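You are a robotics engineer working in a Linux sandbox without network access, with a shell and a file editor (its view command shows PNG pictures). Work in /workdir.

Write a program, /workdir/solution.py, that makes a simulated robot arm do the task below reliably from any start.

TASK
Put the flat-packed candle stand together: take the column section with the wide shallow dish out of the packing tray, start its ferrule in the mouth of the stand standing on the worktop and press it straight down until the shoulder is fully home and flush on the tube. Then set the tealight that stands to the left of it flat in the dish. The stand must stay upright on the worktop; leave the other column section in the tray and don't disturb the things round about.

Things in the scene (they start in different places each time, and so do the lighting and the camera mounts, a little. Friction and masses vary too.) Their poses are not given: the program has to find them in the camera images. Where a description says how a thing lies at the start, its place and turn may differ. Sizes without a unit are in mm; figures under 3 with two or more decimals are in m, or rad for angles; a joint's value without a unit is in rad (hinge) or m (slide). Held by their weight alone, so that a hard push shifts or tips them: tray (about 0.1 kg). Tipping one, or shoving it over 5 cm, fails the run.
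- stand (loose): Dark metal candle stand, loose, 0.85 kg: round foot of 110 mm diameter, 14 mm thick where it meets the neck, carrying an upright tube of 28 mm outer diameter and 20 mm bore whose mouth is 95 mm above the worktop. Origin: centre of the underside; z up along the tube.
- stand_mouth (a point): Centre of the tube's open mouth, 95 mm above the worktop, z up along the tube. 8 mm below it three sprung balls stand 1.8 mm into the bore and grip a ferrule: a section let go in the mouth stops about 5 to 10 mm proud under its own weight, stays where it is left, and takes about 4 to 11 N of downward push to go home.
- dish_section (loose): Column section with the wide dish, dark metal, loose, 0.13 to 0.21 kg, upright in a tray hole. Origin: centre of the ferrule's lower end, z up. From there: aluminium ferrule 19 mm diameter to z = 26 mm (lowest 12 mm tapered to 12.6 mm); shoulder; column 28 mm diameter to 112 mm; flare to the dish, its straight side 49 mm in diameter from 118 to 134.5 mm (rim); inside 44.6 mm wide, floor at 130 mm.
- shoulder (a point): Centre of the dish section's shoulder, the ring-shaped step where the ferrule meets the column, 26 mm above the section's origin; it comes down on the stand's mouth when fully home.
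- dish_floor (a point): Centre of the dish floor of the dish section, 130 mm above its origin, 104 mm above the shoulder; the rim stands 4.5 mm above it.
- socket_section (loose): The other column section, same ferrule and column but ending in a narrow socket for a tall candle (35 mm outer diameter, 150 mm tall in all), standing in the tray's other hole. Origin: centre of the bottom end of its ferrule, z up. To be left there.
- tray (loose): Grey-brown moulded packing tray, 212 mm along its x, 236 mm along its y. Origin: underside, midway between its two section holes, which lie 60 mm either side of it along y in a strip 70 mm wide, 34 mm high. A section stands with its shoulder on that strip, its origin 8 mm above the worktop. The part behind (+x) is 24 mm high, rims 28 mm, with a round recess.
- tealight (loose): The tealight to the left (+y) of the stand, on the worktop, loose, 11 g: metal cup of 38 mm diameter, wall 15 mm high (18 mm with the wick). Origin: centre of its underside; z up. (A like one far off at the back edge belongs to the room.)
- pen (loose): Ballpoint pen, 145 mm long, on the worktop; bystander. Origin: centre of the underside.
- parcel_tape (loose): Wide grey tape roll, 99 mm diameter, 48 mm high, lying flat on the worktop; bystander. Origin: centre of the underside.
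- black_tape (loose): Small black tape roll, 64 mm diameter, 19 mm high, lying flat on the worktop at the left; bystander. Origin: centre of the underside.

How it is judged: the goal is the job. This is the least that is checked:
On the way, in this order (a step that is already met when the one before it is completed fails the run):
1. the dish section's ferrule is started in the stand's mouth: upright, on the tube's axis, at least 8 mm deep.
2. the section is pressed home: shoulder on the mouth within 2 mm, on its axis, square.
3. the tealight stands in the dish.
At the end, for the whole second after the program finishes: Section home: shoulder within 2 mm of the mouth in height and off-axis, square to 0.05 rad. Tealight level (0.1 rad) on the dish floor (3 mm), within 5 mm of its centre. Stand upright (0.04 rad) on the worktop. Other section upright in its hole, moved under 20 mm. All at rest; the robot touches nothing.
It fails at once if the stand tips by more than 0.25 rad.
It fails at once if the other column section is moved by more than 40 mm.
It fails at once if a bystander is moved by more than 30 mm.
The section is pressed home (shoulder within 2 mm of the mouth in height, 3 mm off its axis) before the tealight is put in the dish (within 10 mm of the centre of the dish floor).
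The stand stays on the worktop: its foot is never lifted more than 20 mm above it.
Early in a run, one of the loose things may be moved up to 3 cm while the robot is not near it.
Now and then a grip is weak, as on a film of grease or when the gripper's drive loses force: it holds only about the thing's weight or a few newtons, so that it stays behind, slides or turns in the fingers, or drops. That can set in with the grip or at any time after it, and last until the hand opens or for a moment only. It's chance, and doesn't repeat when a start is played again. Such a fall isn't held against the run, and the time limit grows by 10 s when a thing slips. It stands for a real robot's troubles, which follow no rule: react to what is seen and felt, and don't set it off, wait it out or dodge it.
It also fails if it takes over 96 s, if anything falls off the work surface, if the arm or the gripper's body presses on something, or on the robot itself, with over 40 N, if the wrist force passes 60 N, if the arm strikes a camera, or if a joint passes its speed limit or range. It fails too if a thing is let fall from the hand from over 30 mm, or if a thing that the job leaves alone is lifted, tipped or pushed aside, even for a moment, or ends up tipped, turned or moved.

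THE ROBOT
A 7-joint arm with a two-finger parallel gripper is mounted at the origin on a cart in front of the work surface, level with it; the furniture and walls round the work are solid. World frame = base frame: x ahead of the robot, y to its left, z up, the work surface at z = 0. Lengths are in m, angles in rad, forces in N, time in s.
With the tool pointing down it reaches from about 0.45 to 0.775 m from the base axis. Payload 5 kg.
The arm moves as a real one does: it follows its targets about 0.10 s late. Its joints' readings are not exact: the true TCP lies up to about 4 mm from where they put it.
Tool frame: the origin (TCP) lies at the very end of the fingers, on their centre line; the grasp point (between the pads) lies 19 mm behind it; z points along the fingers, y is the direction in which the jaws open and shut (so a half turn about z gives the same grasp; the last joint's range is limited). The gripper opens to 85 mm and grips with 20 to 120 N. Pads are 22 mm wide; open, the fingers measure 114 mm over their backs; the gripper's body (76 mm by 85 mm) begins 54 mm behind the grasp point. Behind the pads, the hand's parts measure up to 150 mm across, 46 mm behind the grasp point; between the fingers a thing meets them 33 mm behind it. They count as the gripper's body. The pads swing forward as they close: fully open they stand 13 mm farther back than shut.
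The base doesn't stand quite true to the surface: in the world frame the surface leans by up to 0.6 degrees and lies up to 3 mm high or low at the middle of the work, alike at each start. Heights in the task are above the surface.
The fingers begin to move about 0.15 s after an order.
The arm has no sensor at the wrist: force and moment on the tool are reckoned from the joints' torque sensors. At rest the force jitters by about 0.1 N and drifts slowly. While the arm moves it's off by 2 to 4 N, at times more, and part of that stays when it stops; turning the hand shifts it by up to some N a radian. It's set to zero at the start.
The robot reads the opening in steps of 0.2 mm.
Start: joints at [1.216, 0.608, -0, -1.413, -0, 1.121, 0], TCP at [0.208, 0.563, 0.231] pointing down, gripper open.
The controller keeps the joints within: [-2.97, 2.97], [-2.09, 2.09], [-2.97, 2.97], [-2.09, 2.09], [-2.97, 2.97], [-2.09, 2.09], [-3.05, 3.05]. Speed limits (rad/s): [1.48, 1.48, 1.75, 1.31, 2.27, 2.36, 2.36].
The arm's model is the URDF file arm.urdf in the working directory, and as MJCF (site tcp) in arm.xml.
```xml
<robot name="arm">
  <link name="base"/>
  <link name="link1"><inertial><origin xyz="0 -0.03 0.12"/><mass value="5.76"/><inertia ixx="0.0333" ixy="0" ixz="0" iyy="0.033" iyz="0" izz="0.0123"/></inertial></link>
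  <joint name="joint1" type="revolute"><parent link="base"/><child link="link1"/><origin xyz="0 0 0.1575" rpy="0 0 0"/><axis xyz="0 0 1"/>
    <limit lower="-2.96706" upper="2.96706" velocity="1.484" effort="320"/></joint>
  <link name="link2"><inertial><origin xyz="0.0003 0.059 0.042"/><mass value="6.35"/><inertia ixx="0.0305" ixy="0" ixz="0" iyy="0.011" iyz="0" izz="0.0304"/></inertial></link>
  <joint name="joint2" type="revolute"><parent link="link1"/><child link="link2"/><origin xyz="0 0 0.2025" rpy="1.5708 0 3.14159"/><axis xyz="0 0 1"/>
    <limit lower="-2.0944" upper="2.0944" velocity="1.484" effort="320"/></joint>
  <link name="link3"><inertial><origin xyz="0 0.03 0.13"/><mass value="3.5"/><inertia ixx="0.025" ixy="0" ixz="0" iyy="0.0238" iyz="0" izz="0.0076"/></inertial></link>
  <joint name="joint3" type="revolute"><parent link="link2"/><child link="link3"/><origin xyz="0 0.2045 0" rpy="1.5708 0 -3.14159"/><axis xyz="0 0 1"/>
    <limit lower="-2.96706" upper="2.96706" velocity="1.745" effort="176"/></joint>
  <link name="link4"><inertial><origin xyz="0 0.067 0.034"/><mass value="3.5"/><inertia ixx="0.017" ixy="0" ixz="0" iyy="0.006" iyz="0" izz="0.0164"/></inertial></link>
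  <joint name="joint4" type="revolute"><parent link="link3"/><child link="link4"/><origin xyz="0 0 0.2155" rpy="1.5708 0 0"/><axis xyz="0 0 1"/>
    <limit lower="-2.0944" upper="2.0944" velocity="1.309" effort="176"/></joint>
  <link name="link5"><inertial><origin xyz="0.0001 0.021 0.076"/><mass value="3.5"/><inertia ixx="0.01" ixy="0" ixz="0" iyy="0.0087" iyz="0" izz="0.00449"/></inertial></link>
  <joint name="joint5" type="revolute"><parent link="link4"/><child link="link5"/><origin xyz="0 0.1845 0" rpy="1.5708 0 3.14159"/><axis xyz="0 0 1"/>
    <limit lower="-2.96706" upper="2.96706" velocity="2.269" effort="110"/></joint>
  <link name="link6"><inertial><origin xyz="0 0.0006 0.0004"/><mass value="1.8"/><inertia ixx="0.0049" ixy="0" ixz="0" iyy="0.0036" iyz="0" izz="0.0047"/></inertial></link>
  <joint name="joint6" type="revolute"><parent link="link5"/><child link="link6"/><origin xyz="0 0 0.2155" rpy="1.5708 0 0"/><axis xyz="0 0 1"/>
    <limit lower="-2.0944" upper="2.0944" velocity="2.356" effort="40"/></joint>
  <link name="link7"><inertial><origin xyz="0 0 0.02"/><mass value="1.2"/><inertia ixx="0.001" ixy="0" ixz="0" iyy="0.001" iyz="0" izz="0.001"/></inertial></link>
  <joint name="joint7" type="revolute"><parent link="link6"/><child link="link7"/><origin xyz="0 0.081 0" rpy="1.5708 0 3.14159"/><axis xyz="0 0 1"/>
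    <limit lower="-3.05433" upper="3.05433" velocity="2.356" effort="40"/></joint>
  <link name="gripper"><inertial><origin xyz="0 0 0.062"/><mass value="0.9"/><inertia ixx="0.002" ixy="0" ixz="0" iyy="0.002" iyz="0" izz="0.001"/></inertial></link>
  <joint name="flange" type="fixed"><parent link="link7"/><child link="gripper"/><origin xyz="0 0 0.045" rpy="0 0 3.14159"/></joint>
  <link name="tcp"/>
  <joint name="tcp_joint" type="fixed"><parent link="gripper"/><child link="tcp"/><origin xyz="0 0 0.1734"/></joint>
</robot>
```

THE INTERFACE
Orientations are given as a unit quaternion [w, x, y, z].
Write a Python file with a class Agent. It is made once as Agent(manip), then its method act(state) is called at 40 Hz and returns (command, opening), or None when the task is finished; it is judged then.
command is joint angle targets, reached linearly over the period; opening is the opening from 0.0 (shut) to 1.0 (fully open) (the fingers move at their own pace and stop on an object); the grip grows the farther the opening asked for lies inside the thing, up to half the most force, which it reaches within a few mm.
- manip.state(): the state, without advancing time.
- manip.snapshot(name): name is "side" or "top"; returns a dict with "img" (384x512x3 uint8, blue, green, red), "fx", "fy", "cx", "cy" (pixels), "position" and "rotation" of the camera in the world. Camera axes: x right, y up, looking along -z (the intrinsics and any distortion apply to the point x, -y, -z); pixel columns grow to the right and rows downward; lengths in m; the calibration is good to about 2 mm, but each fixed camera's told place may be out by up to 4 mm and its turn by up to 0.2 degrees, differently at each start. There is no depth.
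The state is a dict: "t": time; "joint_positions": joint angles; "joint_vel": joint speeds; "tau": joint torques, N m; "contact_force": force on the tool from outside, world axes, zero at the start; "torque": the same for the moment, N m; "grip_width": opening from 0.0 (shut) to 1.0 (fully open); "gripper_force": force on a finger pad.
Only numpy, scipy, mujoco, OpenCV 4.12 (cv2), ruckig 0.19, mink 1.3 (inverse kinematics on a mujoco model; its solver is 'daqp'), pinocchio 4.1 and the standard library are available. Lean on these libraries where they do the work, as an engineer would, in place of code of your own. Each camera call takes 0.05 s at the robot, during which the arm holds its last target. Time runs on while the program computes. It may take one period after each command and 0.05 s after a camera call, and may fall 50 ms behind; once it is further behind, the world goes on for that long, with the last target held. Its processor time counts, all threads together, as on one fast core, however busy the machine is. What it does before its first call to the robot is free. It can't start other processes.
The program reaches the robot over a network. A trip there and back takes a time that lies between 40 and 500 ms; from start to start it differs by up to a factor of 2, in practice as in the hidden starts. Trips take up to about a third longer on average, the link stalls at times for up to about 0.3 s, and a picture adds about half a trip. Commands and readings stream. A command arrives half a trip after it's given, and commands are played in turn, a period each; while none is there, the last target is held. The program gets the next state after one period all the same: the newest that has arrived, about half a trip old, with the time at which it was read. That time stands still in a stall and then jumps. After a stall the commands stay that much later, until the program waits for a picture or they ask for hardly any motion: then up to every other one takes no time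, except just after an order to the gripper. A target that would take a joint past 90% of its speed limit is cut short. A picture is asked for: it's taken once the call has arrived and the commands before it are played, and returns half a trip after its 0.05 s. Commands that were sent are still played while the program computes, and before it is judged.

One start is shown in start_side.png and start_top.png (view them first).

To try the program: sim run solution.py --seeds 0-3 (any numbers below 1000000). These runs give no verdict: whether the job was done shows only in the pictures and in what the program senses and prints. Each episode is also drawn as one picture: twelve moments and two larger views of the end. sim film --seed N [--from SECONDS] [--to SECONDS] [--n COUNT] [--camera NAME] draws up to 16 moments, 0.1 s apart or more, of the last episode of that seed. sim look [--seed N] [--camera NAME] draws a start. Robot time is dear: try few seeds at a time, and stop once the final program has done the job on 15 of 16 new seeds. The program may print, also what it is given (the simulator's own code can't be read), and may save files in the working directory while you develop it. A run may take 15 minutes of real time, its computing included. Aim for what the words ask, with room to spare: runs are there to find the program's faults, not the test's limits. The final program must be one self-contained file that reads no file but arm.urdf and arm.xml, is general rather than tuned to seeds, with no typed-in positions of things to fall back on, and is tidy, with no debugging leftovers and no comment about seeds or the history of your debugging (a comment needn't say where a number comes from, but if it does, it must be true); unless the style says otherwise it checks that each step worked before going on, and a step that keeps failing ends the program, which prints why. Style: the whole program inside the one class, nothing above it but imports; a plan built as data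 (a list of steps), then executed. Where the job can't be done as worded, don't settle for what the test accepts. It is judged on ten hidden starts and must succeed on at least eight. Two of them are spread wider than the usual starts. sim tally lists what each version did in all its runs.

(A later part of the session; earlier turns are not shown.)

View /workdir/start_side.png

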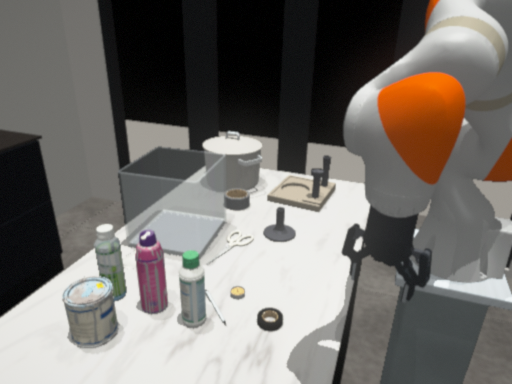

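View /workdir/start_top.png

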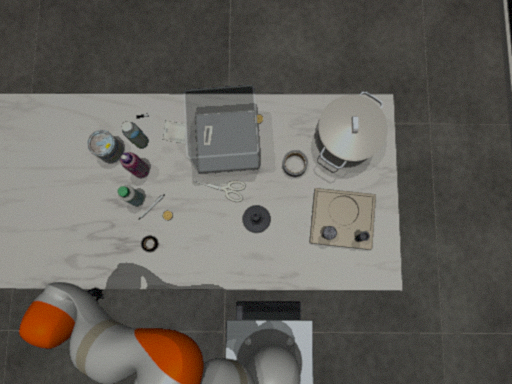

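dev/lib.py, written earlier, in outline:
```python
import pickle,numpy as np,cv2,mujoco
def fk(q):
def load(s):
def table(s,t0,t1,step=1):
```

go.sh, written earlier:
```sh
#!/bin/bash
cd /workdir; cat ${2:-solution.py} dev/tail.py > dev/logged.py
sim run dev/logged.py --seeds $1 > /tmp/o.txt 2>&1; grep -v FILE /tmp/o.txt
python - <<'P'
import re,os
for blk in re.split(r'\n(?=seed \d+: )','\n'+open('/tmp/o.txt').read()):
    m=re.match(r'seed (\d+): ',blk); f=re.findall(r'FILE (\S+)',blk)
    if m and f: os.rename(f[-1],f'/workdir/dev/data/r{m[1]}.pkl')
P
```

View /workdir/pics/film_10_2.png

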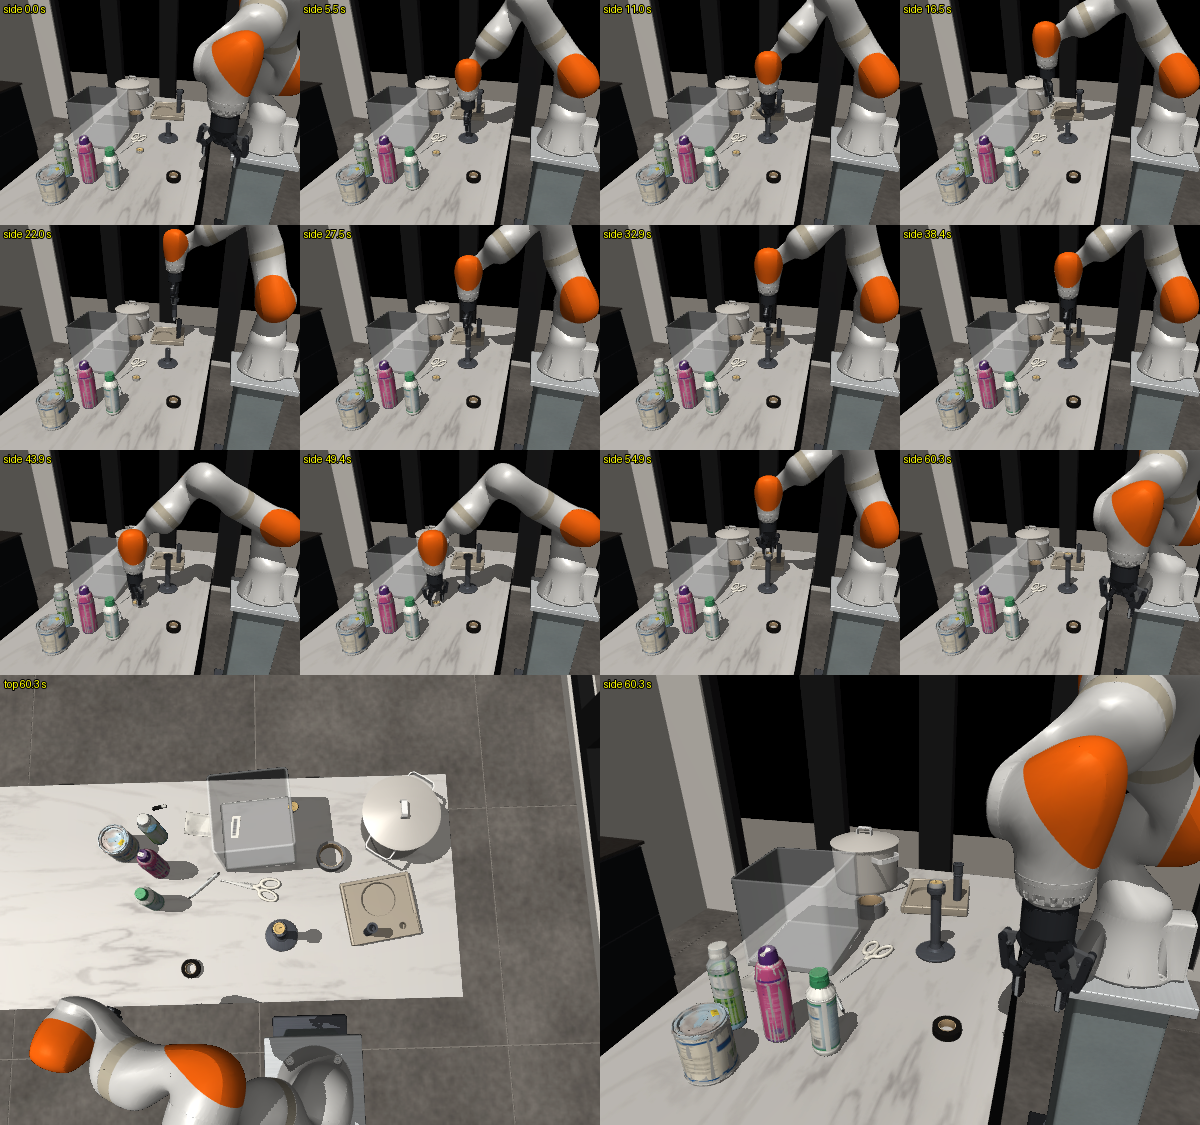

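```bash
cd /workdir/dev; python -c "
from lib import *
P=[r for r in load(2) if r[0]=='pic']
print([(r[1],r[2]) for r in P])
T=[]
for r in P[2:]:
    im=r[3]['img']; c=im[140:290,230:340] if r[2]=='side' else im[160:310,190:300]
    T.append(cv2.resize(c,None,fx=5,fy=5,interpolation=cv2.INTER_CUBIC))
cv2.imwrite('/tmp/t.png',np.vstack([np.hstack(T[:3]),np.hstack(T[3:6])]))"
```

View /tmp/t.png

```text
[(0.0, 'top'), (0.0, 'side'), (14.1, 'top'), (14.1, 'side'), (23.8417, 'side'), (42.4083, 'side'), (58.1667, 'top'), (58.1667, 'side')]
```

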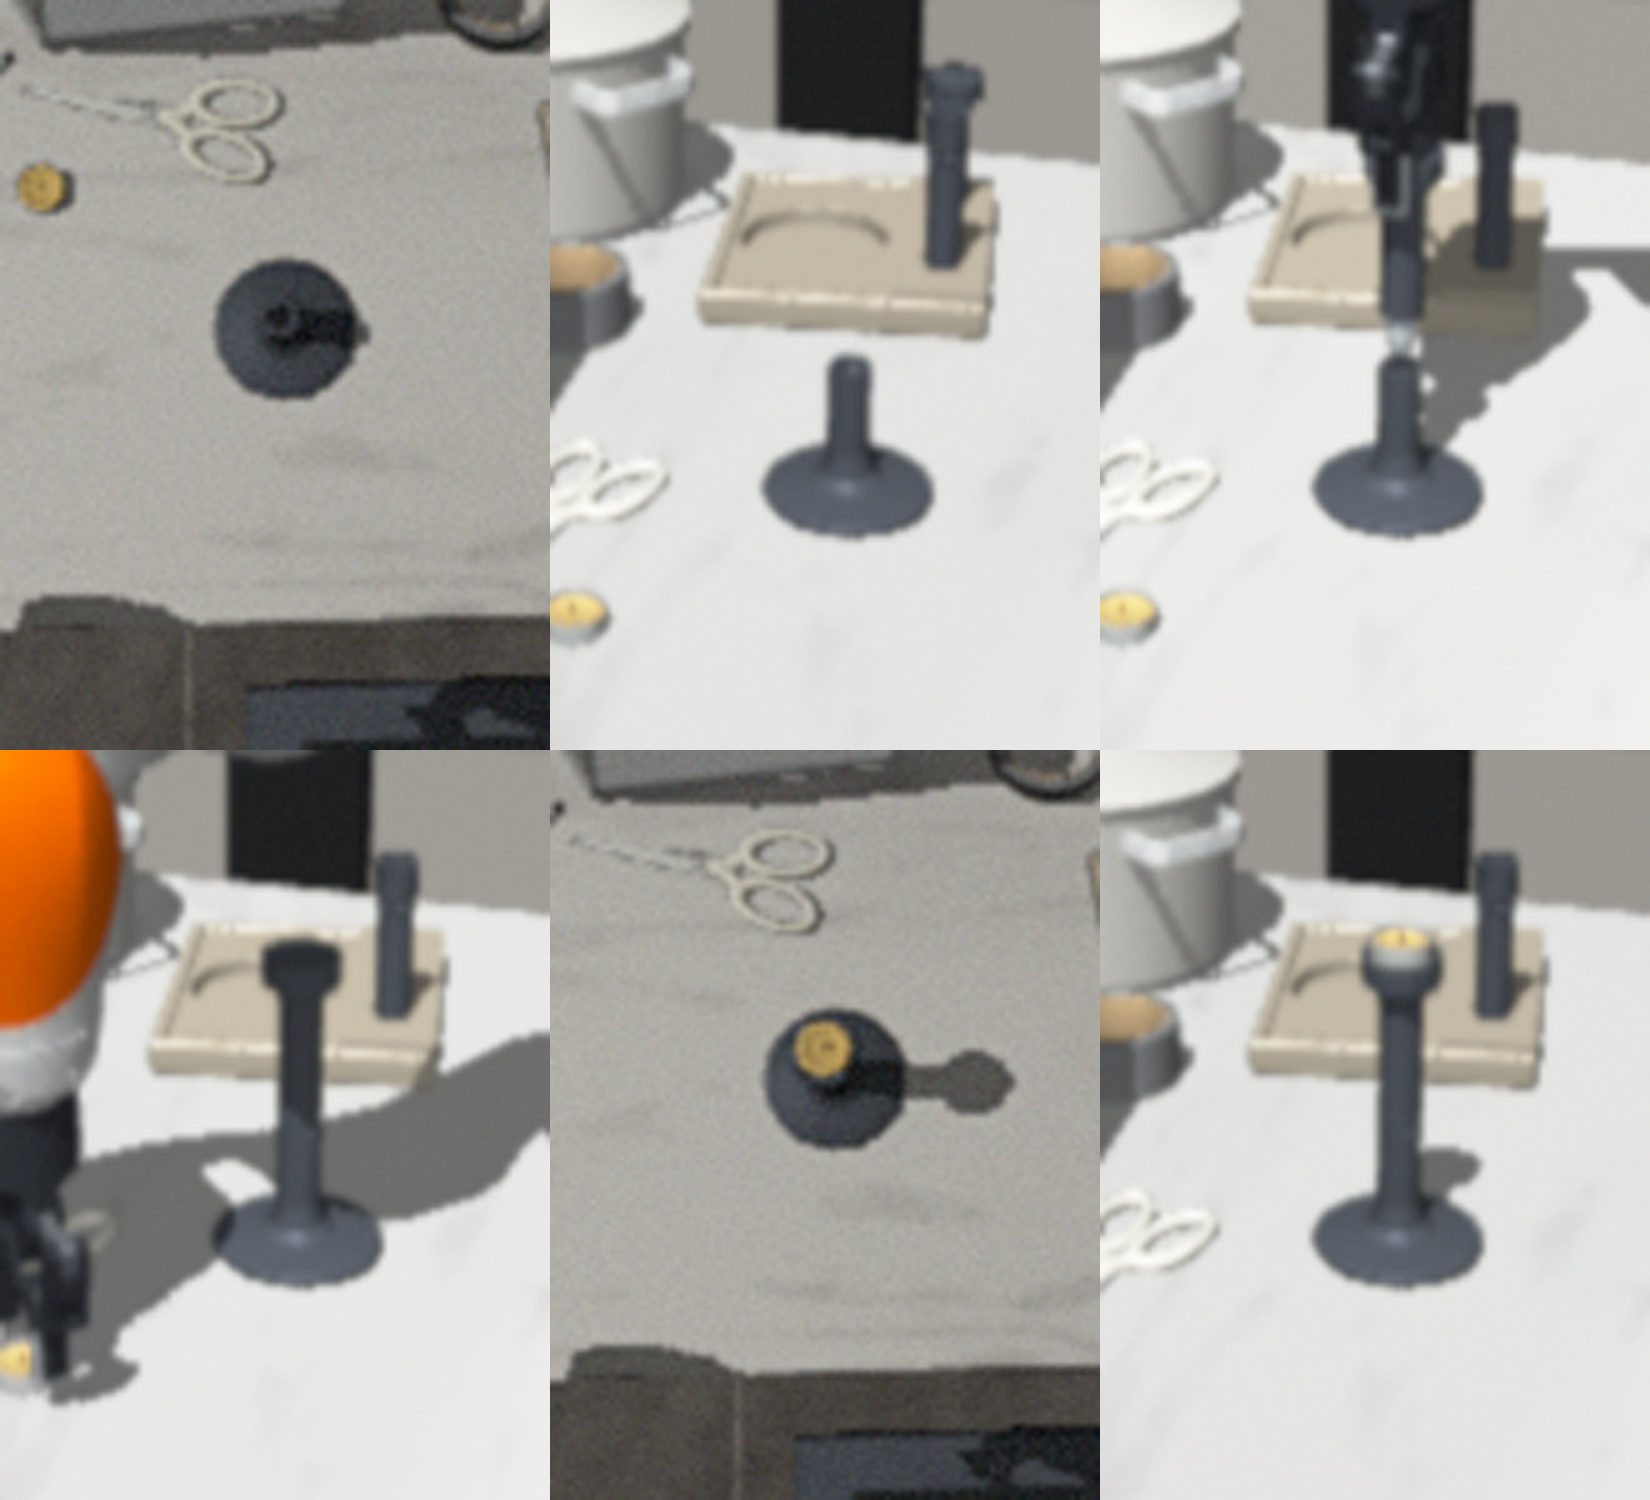

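```bash
cd /workdir/dev; python - <<'E'
from lib import *
np.set_printoptions(precision=4,suppress=True,linewidth=160)
S=[r for r in load(2) if r[0]=='st']
def near(t): return min(S,key=lambda r:abs(r[1]['t']-t))
def J(q):
    d.qpos[:]=q; mujoco.mj_forward(m,d); jp=np.zeros((3,7)); jr=jp.copy(); mujoco.mj_jacSite(m,d,jp,jr,0); return jp,jr
a,b=near(55.81),near(56.1)
print(a[1]['contact_force'],b[1]['contact_force'])
dq=a[1]['joint_positions']-a[2]; dq0=b[1]['joint_positions']-a[2]
jp,jr=J(a[2]); tau=jp.T@(a[1]['contact_force']-[-3,-1,1.8])+jr.T@(a[1]['torque']-[-.08,.04,-.1])
print(dq*1e3,dq0*1e3,tau,tau/dq)
K=np.abs(tau/dq)
import sys; sys.path.insert(0,'..')
import os; os.chdir('..')
exec(open('solution.py').read())
class M:
    def state(s): return dict(joint_positions=np.array([1.216,.608,0,-1.413,0,1.121,0]))
A=Agent(M())
for r in (.4,.45,.5,.6,.7):
  o=[]
  for z in (0,.095,.2):
    s=A.home.copy(); s[0]=0; q=A.solve([r,0,z],A.down(0),s,25); jp,_=J(q); C=jp@np.diag(1/K)@jp.T
    o.append((round(1e-3/C[2,2],1),round(np.linalg.inv(C)[2,2]*1e-3,1)))
  print(r,o)
g=np.array([r[1]['gripper_force'] for r in S if r[1]['t']<3.9]); print(g.min(),g.max())
E
```

```text
[-6.8522 -2.0343 44.4727] [-3.0998 -0.8062  2.0184]
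[-0.0193 -1.4733 -0.0405  1.5449 -0.0351  0.8575  0.0211] [-0.0033 -0.0067 -0.009   0.0051  0.0066 -0.0006  0.0022] [ -0.1893 -19.5526  -0.2832  10.579   -0.2167   2.067    0.0471] [ 9812.196  13271.0661  6988.684   6847.6184  6175.2996  2410.4975  2237.2791]
0.4 [(np.float64(69.8), np.float64(96.8)), (np.float64(55.3), np.float64(82.7)), (np.float64(40.1), np.float64(67.2))]
0.45 [(np.float64(52.4), np.float64(82.7)), (np.float64(43.1), np.float64(71.5)), (np.float64(34.4), np.float64(55.2))]
0.5 [(np.float64(41.0), np.float64(67.0)), (np.float64(35.2), np.float64(57.7)), (np.float64(29.6), np.float64(45.8))]
0.6 [(np.float64(27.1), np.float64(46.2)), (np.float64(24.7), np.float64(39.7)), (np.float64(22.3), np.float64(32.5))]
0.7 [(np.float64(19.3), np.float64(33.3)), (np.float64(18.3), np.float64(28.5)), (np.float64(17.3), np.float64(23.7))]
0.0 0.0
```

```bash
cd /workdir; cat > solution.py <<'E'
import cv2
import mink
import mujoco
import numpy as np
from ruckig import InputParameter, Ruckig, Trajectory
from scipy.optimize import least_squares
from scipy.spatial.transform import Rotation


class Agent:
    """Assembles the candle stand and sets the tealight in its dish.

    The cameras alone are too coarse for the fit, so the hand first centres the stand's tube
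    between its fingers and touches its mouth. That ties both cameras to the arm's own
    coordinates, in which everything after is done. Lengths are in m, forces in N.
    """

    class Failed(Exception):
        """A step did not work; the message says why."""

    PERIOD = 0.025
    STROKE = 0.085
    JOINT_SPEED = 0.75 * np.array([1.48, 1.48, 1.75, 1.31, 2.27, 2.36, 2.36])
    JOINT_ACCEL = np.array([2.5, 2.5, 3.0, 3.0, 5.0, 5.0, 8.0])

    TUBE_WIDTH, DISH_WIDTH, TEALIGHT_WIDTH = 0.028, 0.049, 0.038
    MOUTH_HEIGHT = 0.095      # above the worktop
    FERRULE = 0.026           # from the section's lower end to its shoulder
    FLOOR_HEIGHT = 0.104      # of the dish floor above the shoulder
    TRAY_LIFT = 0.008         # of a section's lower end above the worktop, in the tray
    SECTION_GRIP = 0.104      # of the TCP above the held section's lower end
    TEALIGHT_GRIP = 0.006     # of the TCP above the held tealight's underside
    PRESS_FORCE = 16.0

    # Outline as (height above the worktop, radius), and the blue, green, red weights that show it up.
    STAND = ([(0.0, 0.055), (0.004, 0.055)], (0, -0.5, -0.5))
    DISH = ([(0.034, 0.014), (0.120, 0.014), (0.126, 0.0245), (0.1425, 0.0245)], (1, 0, -1.3))
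    SOCKET = ([(0.034, 0.014), (0.120, 0.014), (0.126, 0.0175), (0.158, 0.0175)], (1, 0, -1.3))
    WAX = ([(0.014, 0.018), (0.015, 0.018)], (-1, 0.5, 0.5))
    CELL = 0.003

    def __init__(self, manip):
        cv2.setNumThreads(1)
        self.manip = manip
        model = mujoco.MjModel.from_xml_path("arm.xml")
        model.jnt_range[:] *= 0.993
        self.arm = mink.Configuration(model)
        self.tool_task = mink.FrameTask("tcp", "site", position_cost=1.0, orientation_cost=0.02)
        self.elbow_task = mink.PostureTask(model, cost=[0, 0, 0.01, 0, 0, 0, 0])
        self.elbow_task.set_target(np.zeros(7))
        self.limits = [mink.ConfigurationLimit(model)]
        self.work_area = self.lattice(np.arange(0.22, 0.9, self.CELL), np.arange(-0.65, 0.65, self.CELL))

        self.plan = [
            # step, action, step to go back to if it fails, tries
            ("find the stand", self.find_stand, "find the stand", 3),
            ("centre the tube in the hand", self.centre_tube, "find the stand", 3),
            ("feel the mouth", self.feel_mouth, "find the stand", 2),
            ("align the cameras", self.align_cameras, "find the stand", 2),
            ("find the dish section", self.find_section, "find the dish section", 3),
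            ("take the dish section", self.take_section, "find the dish section", 4),
            ("bring it over the mouth", self.bring_section, "find the dish section", 3),
            ("start the ferrule", self.start_ferrule, "find the dish section", 2),
            ("press the section home", self.press_home, "press the section home", 3),
            ("find the tealight", self.find_tealight, "find the tealight", 3),
            ("take the tealight", self.take_tealight, "find the tealight", 4),
            ("set it in the dish", self.set_tealight, "find the tealight", 3),
            ("inspect the result", self.inspect, "find the tealight", 3),
        ]
        self.running = self.execute()

        self.camera_shift = {"top": np.zeros(3), "side": np.zeros(3)}
        self.level = 0.0            # height of the worktop at the stand
        self.clear_height = 0.18    # lowest TCP height that passes over everything in the work area
        self.top = None             # picture from above, kept until the arm moves
        self.proud = True           # whether the section may still stand proud of the mouth
        self.gap = self.STROKE
        self.state = manip.state()
        self.home = np.array(self.state["joint_positions"])
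        self.q = self.home.copy()
        self.aim = self.pose(self.q)[1]

    def act(self, state):
        self.state = state
        try:
            next(self.running)
        except StopIteration:
            return None
        return self.q.copy(), self.gap / self.STROKE

    def execute(self):
        names = [step[0] for step in self.plan]
        failures = dict.fromkeys(names, 0)
        index = 0
        while index < len(self.plan):
            name, action, back_to, tries = self.plan[index]
            self.mark(name)
            try:
                yield from action()
                index += 1
            except self.Failed as why:
                failures[name] += 1
                if failures[name] == tries:
                    print(f"Giving up: could not {name}: {why}.")
                    return
                print(f"Could not {name}: {why}. Going back to '{back_to}'.")
                index = names.index(back_to)
        print("The stand is assembled and the tealight is in its dish.")

    def require(self, condition, why):
        if not condition:
            raise self.Failed(why)

    def mark(self, *a):
        pass

    # ---- The steps

    def find_stand(self):
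        top = yield from self.survey()
        self.stand_from_top = self.locate_stand(top)
        self.stand_from_side = self.track_stand(self.picture("side"), self.stand_from_top)
        # The side camera looks along y, so it has less to say about y than about x.
        self.stand = self.stand_from_top + (self.stand_from_side - self.stand_from_top) * [0.5, 0.25]
        self.stand_yaw = self.freest_yaw(top, self.stand, np.linspace(-np.pi / 4, np.pi / 4, 5))
        self.mark(" stand", self.stand_from_top, self.stand_from_side - self.stand_from_top, self.stand_yaw)

    def centre_tube(self):
        """Two pinches at right angles slide the stand onto the hand's axis."""
        self.gap = 0.066
        yield from self.travel(self.above(self.stand, 0.13), self.down(self.stand_yaw + np.pi / 4))
        seen = self.track_stand(self.picture("side"), self.stand_from_side)
        self.mark(" moved", seen - self.stand_from_side)
        self.require(np.linalg.norm(seen - self.stand_from_side) < 0.007, "the stand has been moved")
        for turn in (np.pi / 4, -np.pi / 4):
            yield from self.line(self.above(self.stand, 0.06), self.down(self.stand_yaw + turn))
            yield from self.squeeze(self.TUBE_WIDTH - 0.0015)
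            width = self.width()
            self.mark(" pinch", width, self.state["gripper_force"])
            gripped = self.holding() and abs(width - self.TUBE_WIDTH) < 0.002
            yield from self.fingers(0.056)
            self.require(gripped, f"the fingers closed to {width * 1000:.0f} mm and not on the tube")

    def feel_mouth(self):
        yield from self.line(self.above(self.stand, self.MOUTH_HEIGHT + 0.009))
        yield from self.fingers(0.0)
        self.require(not self.holding(), "the fingers caught the tube")
        mouth = yield from self.feel_down(self.level + self.MOUTH_HEIGHT - 0.012)
        self.require(mouth is not None, "the fingertips met nothing")
        self.mouth, self.level = mouth, mouth - self.MOUTH_HEIGHT
        self.mark(" mouth", mouth)

    def align_cameras(self):
        top = yield from self.survey()
        from_top = self.locate_stand(top)
        from_side = self.track_stand(self.picture("side"), self.stand)
        self.mark(" shifts", self.stand - from_top, self.stand - from_side, "slid", from_top - self.stand_from_top)
        self.require(np.linalg.norm(from_top - self.stand) < 0.018, "the stand is not where it was felt")
        self.camera_shift["top"][:2] += self.stand - from_top
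        self.camera_shift["side"][:2] += self.stand - from_side
        top["position"][:2] += self.stand - from_top

    def find_section(self):
        top = yield from self.survey()
        spots = self.round_spots(top, 0.02, 0.14, (2, -1, -2), 0.15)
        spots = [a for a in spots if any(0.08 < np.linalg.norm(a - b) < 0.16 for b in spots)]
        dishes = [self.match(top, xy, self.DISH) for xy in spots]
        sockets = [self.match(top, xy, self.SOCKET) for xy in spots]
        pairs = [(a[0] + b[0], a[1], b[1]) for a in dishes for b in sockets
                 if min(a[0], b[0]) > 0.7 and abs(np.linalg.norm(a[1] - b[1]) - 0.12) < 0.015]
        self.require(pairs, "it is not to be seen standing in the tray")
        score, dish, self.socket = max(pairs, key=lambda pair: pair[0])
        self.dish = self.refine(top, dish, self.DISH)
        self.mark(" dish", self.dish, self.socket, score)

    def take_section(self):
        grip = self.TRAY_LIFT + self.SECTION_GRIP
        self.gap = 0.075
        yield from self.travel(self.above(self.dish, 0.19), self.down(self.side_yaw(self.stand)))
        yield from self.line(self.above(self.dish, grip))
        yield from self.squeeze(self.DISH_WIDTH - 0.008)
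        self.mark(" grip", self.width(), self.state["gripper_force"])
        self.require(self.holding() and abs(self.width() - self.DISH_WIDTH) < 0.004, "the fingers did not close on the dish")
        yield from self.line(self.above(self.dish, grip + 0.012))
        yield from self.settle()
        self.mark(" lifted", self.width(), self.state["gripper_force"])
        self.require(self.holding(), "it slid out of the fingers")

    def bring_section(self):
        way = self.stand - self.dish
        nearest = self.dish + way * np.clip((self.socket - self.dish) @ way / (way @ way), 0, 1)
        obstacle = self.SOCKET[0][-1][0] if np.linalg.norm(self.socket - nearest) < 0.075 else self.MOUTH_HEIGHT
        height = obstacle + self.SECTION_GRIP + 0.035
        yield from self.line(self.above(self.dish, height))
        self.require(self.holding(), "it slid out of the fingers")
        yield from self.line(self.above(self.stand, height), speed=0.3)
        yield from self.line(self.above(self.stand, self.MOUTH_HEIGHT + self.SECTION_GRIP + 0.035))
        yield from self.settle()
        self.require(self.holding(), "it slid out of the fingers")

    def start_ferrule(self):
        side = self.picture("side")
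        self.mark(" stand side", self.track_stand(side, self.stand) - self.stand, self.width(), self.state["gripper_force"])
        self.mark(" held", *self.held_column(side))
        entry = self.mouth + self.SECTION_GRIP
        stop = yield from self.feel_down(entry - self.FERRULE - 0.005, self.PRESS_FORCE,
                                         clear=[(entry + 0.003, np.inf), (entry - 0.019, entry - 0.003)])
        self.mark(" stop", stop and stop - entry + self.FERRULE)
        self.require(stop is None or stop < entry - 0.012, "the ferrule landed on the rim")
        self.proud = stop is None
        self.clear_height = 0.245
        yield from self.fingers(0.064)

    def press_home(self):
        floor = self.mouth + self.FLOOR_HEIGHT
        start, self.proud = floor + (0.017 if self.proud else 0.006), True
        yield from self.line(np.r_[self.stand, start])
        yield from self.fingers(0.0)
        if self.holding():
            yield from self.fingers(0.064)
            raise self.Failed("the fingers caught the dish")
        stop = yield from self.feel_down(floor - 0.004, self.PRESS_FORCE)
        self.require(stop is not None, "the fingertips met no dish")
        self.mark(" floor", stop - floor)
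        self.require(stop < floor + 0.0015, f"it stands {(stop - floor) * 1000:.1f} mm proud")
        self.floor = stop

    def find_tealight(self):
        top = yield from self.survey()
        self.mark(" stand now", self.locate_stand(top) - self.stand)
        self.stand = self.locate_stand(top)
        spots = self.round_spots(top, 0.018, 0.014, self.WAX[1], 0.18)
        self.require(spots, "it is not to be seen upright within reach")
        self.tealight = self.refine(top, spots[0], self.WAX)
        self.tealight_yaw = self.freest_yaw(top, self.tealight, [0.0])
        self.mark(" tealight", self.tealight, self.tealight_yaw)

    def take_tealight(self):
        self.gap = 0.06
        yield from self.travel(self.above(self.tealight, 0.24), self.down(self.tealight_yaw))
        setback = self.setback(self.gap)
        yield from self.line(self.above(self.tealight, 0.007 - setback), speed=0.3)
        touch = yield from self.feel_down(self.level - setback - 0.008)
        self.require(touch is not None, "the fingertips did not meet the worktop")
        self.mark(" table", touch + setback - self.level)
        yield from self.line(np.r_[self.tealight, touch + setback + self.TEALIGHT_GRIP])
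        yield from self.squeeze(self.TEALIGHT_WIDTH - 0.0035)
        self.mark(" grip", self.width(), self.state["gripper_force"])
        self.require(self.holding(), "the fingers closed on nothing")
        yield from self.line(self.above(self.tealight, 0.02))
        yield from self.settle()
        self.require(self.holding(), "it slid out of the fingers")

    def set_tealight(self):
        seat = self.floor + self.TEALIGHT_GRIP
        yield from self.line(np.r_[self.tealight, seat + 0.02], speed=0.3)
        self.require(self.holding(), "it slid out of the fingers")
        yield from self.line(np.r_[self.stand, seat + 0.02], speed=0.3)
        yield from self.line(np.r_[self.stand, seat + 0.0075])
        yield from self.settle()
        self.require(self.holding(), "it slid out of the fingers")
        stop = yield from self.feel_down(seat - 0.005, 3.5)
        self.mark(" seat", stop and stop - seat)
        yield from self.fingers(0.052)

    def inspect(self):
        top = yield from self.survey()
        stand = self.locate_stand(top)
        wax = self.raised(self.WAX, self.MOUTH_HEIGHT + self.FLOOR_HEIGHT)
        score, xy = self.match(top, stand, wax)
        self.require(score > 0.7, "the tealight is not in the dish")
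        off = self.refine(top, xy, wax) - stand
        self.mark(" final", score, off, stand - self.stand)
        self.picture("side")
        self.require(np.linalg.norm(off) < 0.0045, "the tealight sits off centre")

    # ---- Seeing

    def survey(self):
        """Takes the empty hand out of the cameras' way and returns the picture from above."""
        if self.top is None:
            if np.abs(self.q - self.home).max() > 1e-3:
                if self.holding() and self.width() > 0.01:
                    yield from self.fingers(min(self.width() + 0.02, self.STROKE))
                here = self.pose(self.q)[0]
                yield from self.line(self.above(here[:2], max(here[2] - self.level, self.clear_height)), speed=0.3, accel=1.5)
                yield from self.swing(self.home)
            self.top = self.picture("top")
        return self.top

    def picture(self, name):
        """A snapshot, with the camera's place counted from the worktop's level."""
        view = dict(self.manip.snapshot(name))
        view["position"] = view["position"] + self.camera_shift[name]
        view["axes"] = Rotation.from_quat(view["rotation"], scalar_first=True).as_matrix()
        view["img"] = view["img"].astype(np.float32)
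        if name == "side":
            self.side_eye = view["position"]
        return view

    @staticmethod
    def colours(view, points):
        p = (points - view["position"]) @ view["axes"]
        u = view["cx"] - view["fx"] * p[..., 0] / p[..., 2]
        v = view["cy"] + view["fy"] * p[..., 1] / p[..., 2]
        return cv2.remap(view["img"], u.astype(np.float32), v.astype(np.float32), cv2.INTER_LINEAR)

    def plan_view(self, view, xy, height):
        return self.colours(view, np.dstack([xy, np.full(xy.shape[:2], height)]))

    @staticmethod
    def lattice(xs, ys):
        return np.stack(np.meshgrid(xs, ys, indexing="ij"), -1)

    @staticmethod
    def compass(count):
        angles = np.arange(count) * 2 * np.pi / count
        return np.c_[np.cos(angles), np.sin(angles)]

    @staticmethod
    def raised(shape, by):
        return [(z + by, radius) for z, radius in shape[0]], shape[1]

    def round_spots(self, view, radius, height, colour, least):
        """Places within reach where a disc stands out on nearly all sides, best first."""
        shade = np.log(self.plan_view(view, self.work_area, height) + 10) @ np.float32(colour)
        shade = cv2.GaussianBlur(shade, (0, 0), 0.8)

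        def shifted(by):
            matrix = np.float32([[1, 0, -by[1] / self.CELL], [0, 1, -by[0] / self.CELL]])
            return cv2.warpAffine(shade, matrix, shade.shape[::-1], borderMode=cv2.BORDER_REPLICATE)

        contrast = [np.minimum(shifted(u * (radius - 0.005)), shifted(u * radius * 0.4)) - shifted(u * (radius + 0.006))
                    for u in self.compass(16)]
        score = np.sort(np.dstack(contrast))[..., 2:10].mean(-1)
        reach = np.linalg.norm(self.work_area, axis=-1)
        peak = (score == cv2.dilate(score, np.ones((11, 11)))) & (score > least) & (reach > 0.36) & (reach < 0.8)
        return list(self.work_area[peak][np.argsort(-score[peak])[:8]])

    @staticmethod
    def silhouette(view, xy, outline):
        """The discs that an upright round thing covers, seen against the level of its top."""
        z, radius = np.array(outline).T
        levels = np.union1d(z, np.arange(z[0], z[-1], 0.008))
        eye = view["position"]
        scale = (eye[2] - z[-1]) / (eye[2] - levels)
        return eye[:2] + (xy - eye[:2]) * scale[:, None], np.interp(levels, z, radius) * scale

    def match(self, view, xy, shape, search=0.02):
        """Correlation and place of the best fit of a shape's silhouette near xy."""
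        outline, colour = shape
        cell = 0.002
        centres, radii = self.silhouette(view, xy, outline)
        margin = round(search / cell)
        half = margin + round((np.abs(centres - xy).max(1) + radii + 0.012).max() / cell)
        ticks = np.arange(-half, half + 1) * cell
        grid = xy + self.lattice(ticks, ticks)
        shade = self.plan_view(view, grid, outline[-1][0]) @ np.float32(colour)
        outside = (np.linalg.norm(grid[margin:-margin, margin:-margin, None] - centres, axis=-1) - radii).min(-1)
        template = np.clip(0.5 - outside / 0.006, 0, 1).astype(np.float32)
        score = cv2.matchTemplate(shade, template, cv2.TM_CCOEFF_NORMED, mask=np.float32(outside < 0.012))
        score = np.nan_to_num(score, posinf=0)
        return score.max(), xy + (np.array(np.unravel_index(score.argmax(), score.shape)) - margin) * cell

    def refine(self, view, xy, shape):
        """Fits a shape's silhouette to the edges round it, to a fraction of a pixel."""
        outline, colour = shape
        across = np.linspace(-0.006, 0.006, 13)
        for _ in range(3):
            centres, radii = self.silhouette(view, xy, outline)
            normals = np.tile(self.compass(48), (len(radii), 1))
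            points = np.repeat(centres, 48, 0) + np.repeat(radii, 48)[:, None] * normals
            outermost = (np.linalg.norm(points[:, None] - centres, axis=-1) - radii).min(1) > -1e-6
            points, normals = points[outermost], normals[outermost]
            rays = points[:, None] + normals[:, None] * across[:, None]
            shade = self.plan_view(view, rays, outline[-1][0]) @ np.float32(colour)
            inner, outer = shade[:, :2].mean(1), shade[:, -2:].mean(1)
            contrast = np.maximum(inner - outer, 1e-3)
            edge = (np.clip((shade - outer[:, None]) / contrast[:, None], 0, 1).mean(1) - 0.5) * 0.013
            weight = np.minimum(contrast / np.percentile(contrast, 70), 1)
            design = np.c_[normals, np.ones(len(normals))]
            fit = least_squares(lambda p: weight * (design @ p - edge), np.zeros(3), loss="cauchy", f_scale=0.0006)
            xy = xy + fit.x[:2]
        return xy

    def locate_stand(self, top):
        spots = self.round_spots(top, 0.055, 0.002, self.STAND[1], 0.2)
        self.require(spots, "the stand is not to be seen")
        return self.refine(top, spots[0], self.STAND)

    def track_stand(self, view, near):
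        return self.refine(view, self.match(view, near, self.STAND, 0.045)[1], self.STAND)

    def side_yaw(self, xy):
        """The hand's yaw that lines its jaws up with the side camera's line of sight."""
        toward = self.side_eye[:2] - xy
        return np.arctan2(-toward[0], toward[1])

    def held_column(self, side):
        return 0, 0

    def freest_yaw(self, top, xy, turns):
        """The hand's yaw at xy that keeps it farthest from whatever isn't bare worktop."""
        ticks = np.arange(-0.12, 0.12, 0.004)
        around = self.lattice(ticks, ticks)
        shade = np.log(self.plan_view(top, xy + around, 0.05) + 10)
        shade -= np.percentile(shade, 70, axis=(0, 1))
        clutter = np.clip(np.abs(shade.mean(-1)) + 3 * np.ptp(shade, axis=-1) - 0.3, 0, 1)

        def cost(yaw):
            jaw = np.array([np.sin(yaw), -np.cos(yaw)])
            knuckles = np.clip(around @ jaw, -0.06, 0.06)[..., None] * jaw
            return (clutter * np.exp(-(np.linalg.norm(around - knuckles, axis=-1) / 0.03) ** 2)).sum()

        bearing = np.arctan2(xy[1], xy[0])
        return bearing + min(np.linspace(-np.pi / 2, np.pi / 2, 13),
                             key=lambda turn: np.mean([cost(bearing + turn + t) for t in turns]) + 3 * abs(turn))

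    # ---- Moving and feeling

    def above(self, xy, height):
        return np.r_[xy, self.level + height]

    @staticmethod
    def down(yaw):
        return Rotation.from_euler("xz", [np.pi, yaw])

    @staticmethod
    def setback(gap):
        """How far the fingertips stand behind the TCP at an opening: they swing on an arc."""
        return 0.0572 - np.sqrt(0.0575 ** 2 - (gap / 2 - 0.0055) ** 2)

    def width(self):
        return self.state["grip_width"] * self.STROKE

    def holding(self):
        return self.state["gripper_force"] > 0.02

    def pose(self, q):
        self.arm.update(q)
        frame = self.arm.get_transform_frame_to_world("tcp", "site")
        return frame.translation().copy(), Rotation.from_matrix(frame.rotation().as_matrix())

    def solve(self, position, rotation, start, rounds=2):
        self.arm.update(start)
        self.tool_task.set_target(mink.SE3.from_rotation_and_translation(mink.SO3.from_matrix(rotation.as_matrix()), position))
        for _ in range(rounds):
            step = mink.solve_ik(self.arm, [self.tool_task, self.elbow_task], 1.0, "daqp", damping=1e-8, limits=self.limits)
            self.arm.integrate_inplace(step / max(1.0, np.abs(step).max() / 0.3), 1.0)
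        return self.arm.q.copy()

    def ramp(self, speed, accel):
        """Jerk-limited progress from 0 to 1, one value a period."""
        wish, path = InputParameter(1), Trajectory(1)
        wish.current_position, wish.target_position = [0.0], [1.0]
        wish.max_velocity, wish.max_acceleration, wish.max_jerk = [speed], [accel], [10 * accel]
        Ruckig(1).calculate(wish, path)
        times = np.arange(self.PERIOD, path.duration + self.PERIOD, self.PERIOD)
        return [path.at_time(min(t, path.duration))[0][0] for t in times]

    def swing(self, goal):
        self.top = None
        start = self.q
        span = np.abs(goal - start) + 1e-3
        for share in self.ramp((self.JOINT_SPEED / span).min(), (self.JOINT_ACCEL / span).min()):
            self.q = start + share * (goal - start)
            yield

    def travel(self, position, rotation):
        self.aim = rotation
        guess = np.r_[np.arctan2(position[1], position[0]), self.home[1:]]
        yield from self.swing(self.solve(position, rotation, guess, 25))

    def line(self, position, rotation=None, speed=0.2, accel=1.0):
        start, facing = self.pose(self.q)[0], self.aim
        self.aim = facing if rotation is None else rotation
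        turn = (self.aim * facing.inv()).as_rotvec()
        length = np.linalg.norm(position - start) + 1e-4
        angle = np.linalg.norm(turn) + 1e-3
        for share in self.ramp(min(speed / length, 1.7 / angle), min(accel / length, 8 / angle)):
            self.q = self.solve(start + share * (position - start), Rotation.from_rotvec(share * turn) * facing, self.q)
            yield

    def settle(self):
        for _ in range(60):
            if np.abs(self.state["joint_positions"] - self.q).max() < 0.0015:
                return
            yield

    def fingers(self, gap):
        """Orders an opening and waits until the fingers reach it or come to rest on something."""
        before, self.gap = self.width(), gap
        seen = []
        for _ in range(80):
            yield
            now, width = self.state["t"], self.width()
            seen.append((now, width))
            earlier = [w for t, w in seen if t < now - 0.12]
            at_rest = earlier and abs(earlier[-1] - width) < 0.0003 and abs(width - before) > 0.001
            if at_rest or (gap > before and width > gap - 0.004):
                return

    def squeeze(self, gap):
        """Closes at half the fingers' pace, so that a thing is eased to the middle."""
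        yield from self.pause(0.15)
        for self.gap in np.arange(self.gap, gap, -0.075 * self.PERIOD):
            yield
        yield from self.fingers(gap)

    def pause(self, seconds):
        for _ in range(round(seconds / self.PERIOD)):
            yield

    def feel_down(self, lowest, force=None, clear=()):
        """Lowers the hand until a pad touches, or until it is resisted with the given force.

        Returns the TCP's height then, or None if it got to `lowest`. However late the readings
        come, the target never leads them by more than a hard stop can take; the arm is softer,
        and the lead longer, the farther it reaches. Between the pairs of heights in `clear` no
        hard stop is expected, and the hand goes faster for as long as it feels nothing.
        """
        yield from self.settle()
        rest = self.state["contact_force"][2]
        goal = self.pose(self.q)[0]
        lead = 0.0024 * np.linalg.norm(goal[:2])
        while True:
            height = self.pose(self.state["joint_positions"])[0][2]
            load = self.state["contact_force"][2] - rest
            if self.holding() if force is None else load > force:
                self.q = self.solve(np.r_[goal[:2], height + 0.0003], self.aim, self.q)
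                return height
            if height < lowest + 0.0006:
                return None
            allowed = height - lead
            for low, high in clear:
                if low < height < high and load < 4.0:
                    allowed = max(height - 0.006, low - lead)
            goal[2] = max(min(goal[2], allowed), goal[2] - 0.02 * self.PERIOD, lowest)
            self.q = self.solve(goal, self.aim, self.q)
            yield
E
time dev/go.sh 0,9,11,20
```

```text
seed 0: ran (55.9 s, 0.32 s of it while the program computed)
  peaks (forces smoothed over 0.04 s; joint_speed as a share of its limit): {'wrist_N': 32.71, 'joint_speed': 0.75}
  printed:
    0.0 find the stand
    0.0  stand [ 0.5536 -0.0506] [-0.0066  0.012 ] -0.0864
    0.0 centre the tube in the hand
    2.5  moved [-0.0005 -0.0002]
    4.8  pinch 0.0272 33.9833
    7.6  pinch 0.0272 33.9687
    8.2 feel the mouth
    12.4  mouth 0.0941
    12.4 align the cameras
    14.7  shifts [-0.0006 -0.0007] [ 0.006 -0.013] slid [-0.0027  0.0037]
    14.7 find the dish section
    14.7  dish [ 0.5181 -0.3359] [ 0.501 -0.217] 1.8876488
    14.7 take the dish section
    19.5  grip 0.0473 60.4258
    20.1  lifted 0.0473 61.8163
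    20.1 bring it over the mouth
    23.6 start the ferrule
    23.6  stand side [-0.     -0.0001] 0.0473 61.8332
    23.6  held 0 0
    32.1  stop -0.0009
    32.5 press the section home
    35.9  floor 0.0
    35.9 find the tealight
    38.1  stand now [ 0.0003 -0.0005]
    38.1  tealight [0.4571 0.2161] 0.4416
    38.1 take the tealight
    43.9  table -0.0017
    45.3  grip 0.0352 32.2571
    46.0 set it in the dish
    51.1  seat 0.0008
    51.6 inspect the result
    53.7  final 0.98325735 [-0.0004  0.003 ] [-0.      0.0001]
    The stand is assembled and the tealight is in its dish.
seed 9: ran (61.79 s, 0.23 s of it while the program computed)
  peaks (forces smoothed over 0.04 s; joint_speed as a share of its limit): {'wrist_N': 31.75, 'joint_speed': 0.75}
  printed:
    0.0 find the stand
    0.0  stand [0.5649 0.0376] [-0.0062  0.0137] 0.0729
    0.0 centre the tube in the hand
    2.5  moved [-0.0134  0.019 ]
    Could not centre the tube in the hand: the stand has been moved. Going back to 'find the stand'.
    2.5 find the stand
    5.0  stand [0.5519 0.0576] [-0.0064  0.0129] 0.1105
    5.0 centre the tube in the hand
    7.3  moved [0.0003 0.0003]
    9.7  pinch 0.0272 35.8058
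    12.6  pinch 0.0272 35.4958
    13.2 feel the mouth
    17.8  mouth 0.0935
    17.8 align the cameras
    20.0  shifts [-0.0039 -0.0026] [ 0.0024 -0.0158] slid [0.0007 0.0058]
    20.0 find the dish section
    20.0  dish [ 0.4527 -0.2346] [ 0.37  -0.147] 1.8192536
    20.0 take the dish section
    24.7  grip 0.0475 59.8993
    25.4  lifted 0.0475 61.7517
    25.4 bring it over the mouth
    28.1 start the ferrule
    28.1  stand side [-0.0004 -0.    ] 0.0475 61.7663
    28.1  held 0 0
    38.2  stop -0.0003
    38.7 press the section home
    42.1  floor 0.0001
    42.1 find the tealight
    44.2  stand now [ 0.0004 -0.0002]
    44.2  tealight [0.4631 0.2934] 0.5647
    44.2 take the tealight
    49.8  table -0.0013
    51.2  grip 0.0352 34.4078
    51.9 set it in the dish
    57.0  seat 0.0007
    57.6 inspect the result
    59.6  final 0.9861706 [-0.0002  0.0018] [-0.0001 -0.    ]
    The stand is assembled and the tealight is in its dish.
seed 11: ran (32.51 s, 0.18 s of it while the program computed)
  peaks (forces smoothed over 0.04 s; joint_speed as a share of its limit): {'wrist_N': 18.2, 'joint_speed': 0.75}
  printed:
    0.0 find the stand
    0.0  stand [0.4036 0.1139] [ 0.0133 -0.0006] 0.2705
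    0.0 centre the tube in the hand
    2.0  moved [ 0.0056 -0.0214]
    Could not centre the tube in the hand: the stand has been moved. Going back to 'find the stand'.
    2.0 find the stand
    4.2  stand [0.4092 0.093 ] [ 0.0132 -0.0009] 0.2196
    4.2 centre the tube in the hand
    6.2  moved [0.0001 0.0001]
    8.2  pinch 0.0272 37.3855
    10.9  pinch 0.0272 37.0426
    11.4 feel the mouth
    15.9  mouth 0.0924
    15.9 align the cameras
    17.9  shifts [0.0087 0.0009] [-0.0046  0.0016] slid [-0.0022 -0.0012]
    17.9 find the dish section
    17.9  dish [ 0.4443 -0.2595] [ 0.429 -0.378] 1.8353648
    17.9 take the dish section
    22.3  grip 0.0475 59.8335
    22.8  lifted 0.0473 61.7499
    22.8 bring it over the mouth
    25.5 start the ferrule
    25.5  stand side [ 0. -0.] 0.0473 61.7638
    25.5  held 0 0
    28.9  stop 0.0237
    Could not start the ferrule: the ferrule landed on the rim. Going back to 'find the dish section'.
    28.9 find the dish section
    Could not find the dish section: it is not to be seen standing in the tray. Going back to 'find the dish section'.
    30.9 find the dish section
    Could not find the dish section: it is not to be seen standing in the tray. Going back to 'find the dish section'.
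    30.9 find the dish section
    Giving up: could not find the dish section: it is not to be seen standing in the tray.
seed 20: ran (69.87 s, 0.32 s of it while the program computed)
  peaks (forces smoothed over 0.04 s; joint_speed as a share of its limit): {'wrist_N': 30.78, 'joint_speed': 0.75}
  printed:
    0.0 find the stand
    0.0  stand [ 0.6134 -0.039 ] [ 0.0086 -0.0023] -0.5875
    0.0 centre the tube in the hand
    2.6  moved [ 0.0002 -0.0003]
    4.9  pinch 0.0272 34.2102
    7.8  pinch 0.0272 34.3762
    8.4 feel the mouth
    12.4  mouth 0.0947
    12.4 align the cameras
    14.7  shifts [0.0221 0.0094] [0.0141 0.0111] slid [-0.0179 -0.0099]
    Could not align the cameras: the stand is not where it was felt. Going back to 'find the stand'.
    14.7 find the stand
    14.7  stand [ 0.5956 -0.0489] [ 0.0082 -0.0023] 1.2266
    14.7 centre the tube in the hand
    17.7  moved [ 0.0001 -0.0002]
    20.1  pinch 0.0272 38.5263
    23.0  pinch 0.0272 38.5369
    23.6 feel the mouth
    27.7  mouth 0.0946
    27.7 align the cameras
    30.0  shifts [0.003  0.0006] [-0.0056  0.0029] slid [ 0.0011 -0.0011]
    30.0 find the dish section
    30.0  dish [ 0.4136 -0.3319] [ 0.404 -0.211] 1.748221
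    30.0 take the dish section
    34.9  grip 0.0473 59.7567
    35.6  lifted 0.0473 61.7344
    35.6 bring it over the mouth
    39.3 start the ferrule
    39.3  stand side [-0.     -0.0003] 0.0473 61.7449
    39.3  held 0 0
    46.5  stop 0.0004
    47.0 press the section home
    50.4  floor -0.0
    50.4 find the tealight
    52.6  stand now [0.0011 0.0003]
    52.6  tealight [0.5158 0.1478] 0.2791
    52.6 take the tealight
    58.6  table -0.0014
    60.0  grip 0.035 24.3181
    60.7 set it in the dish
    65.0  seat 0.0033
    65.5 inspect the result
    67.6  final 0.98456204 [ 0.0014 -0.0009] [-0.0002  0.0001]
    The stand is assembled and the tealight is in its dish.
seed 0 drawn, picture: /workdir/pics/film_14_0.png
seed 9 drawn, picture: /workdir/pics/film_14_9.png
seed 11 drawn, picture: /workdir/pics/film_14_11.png
seed 20 drawn, picture: /workdir/pics/film_14_20.png
4 run

real	3m6.087s
user	0m0.105s
sys	0m0.048s
```

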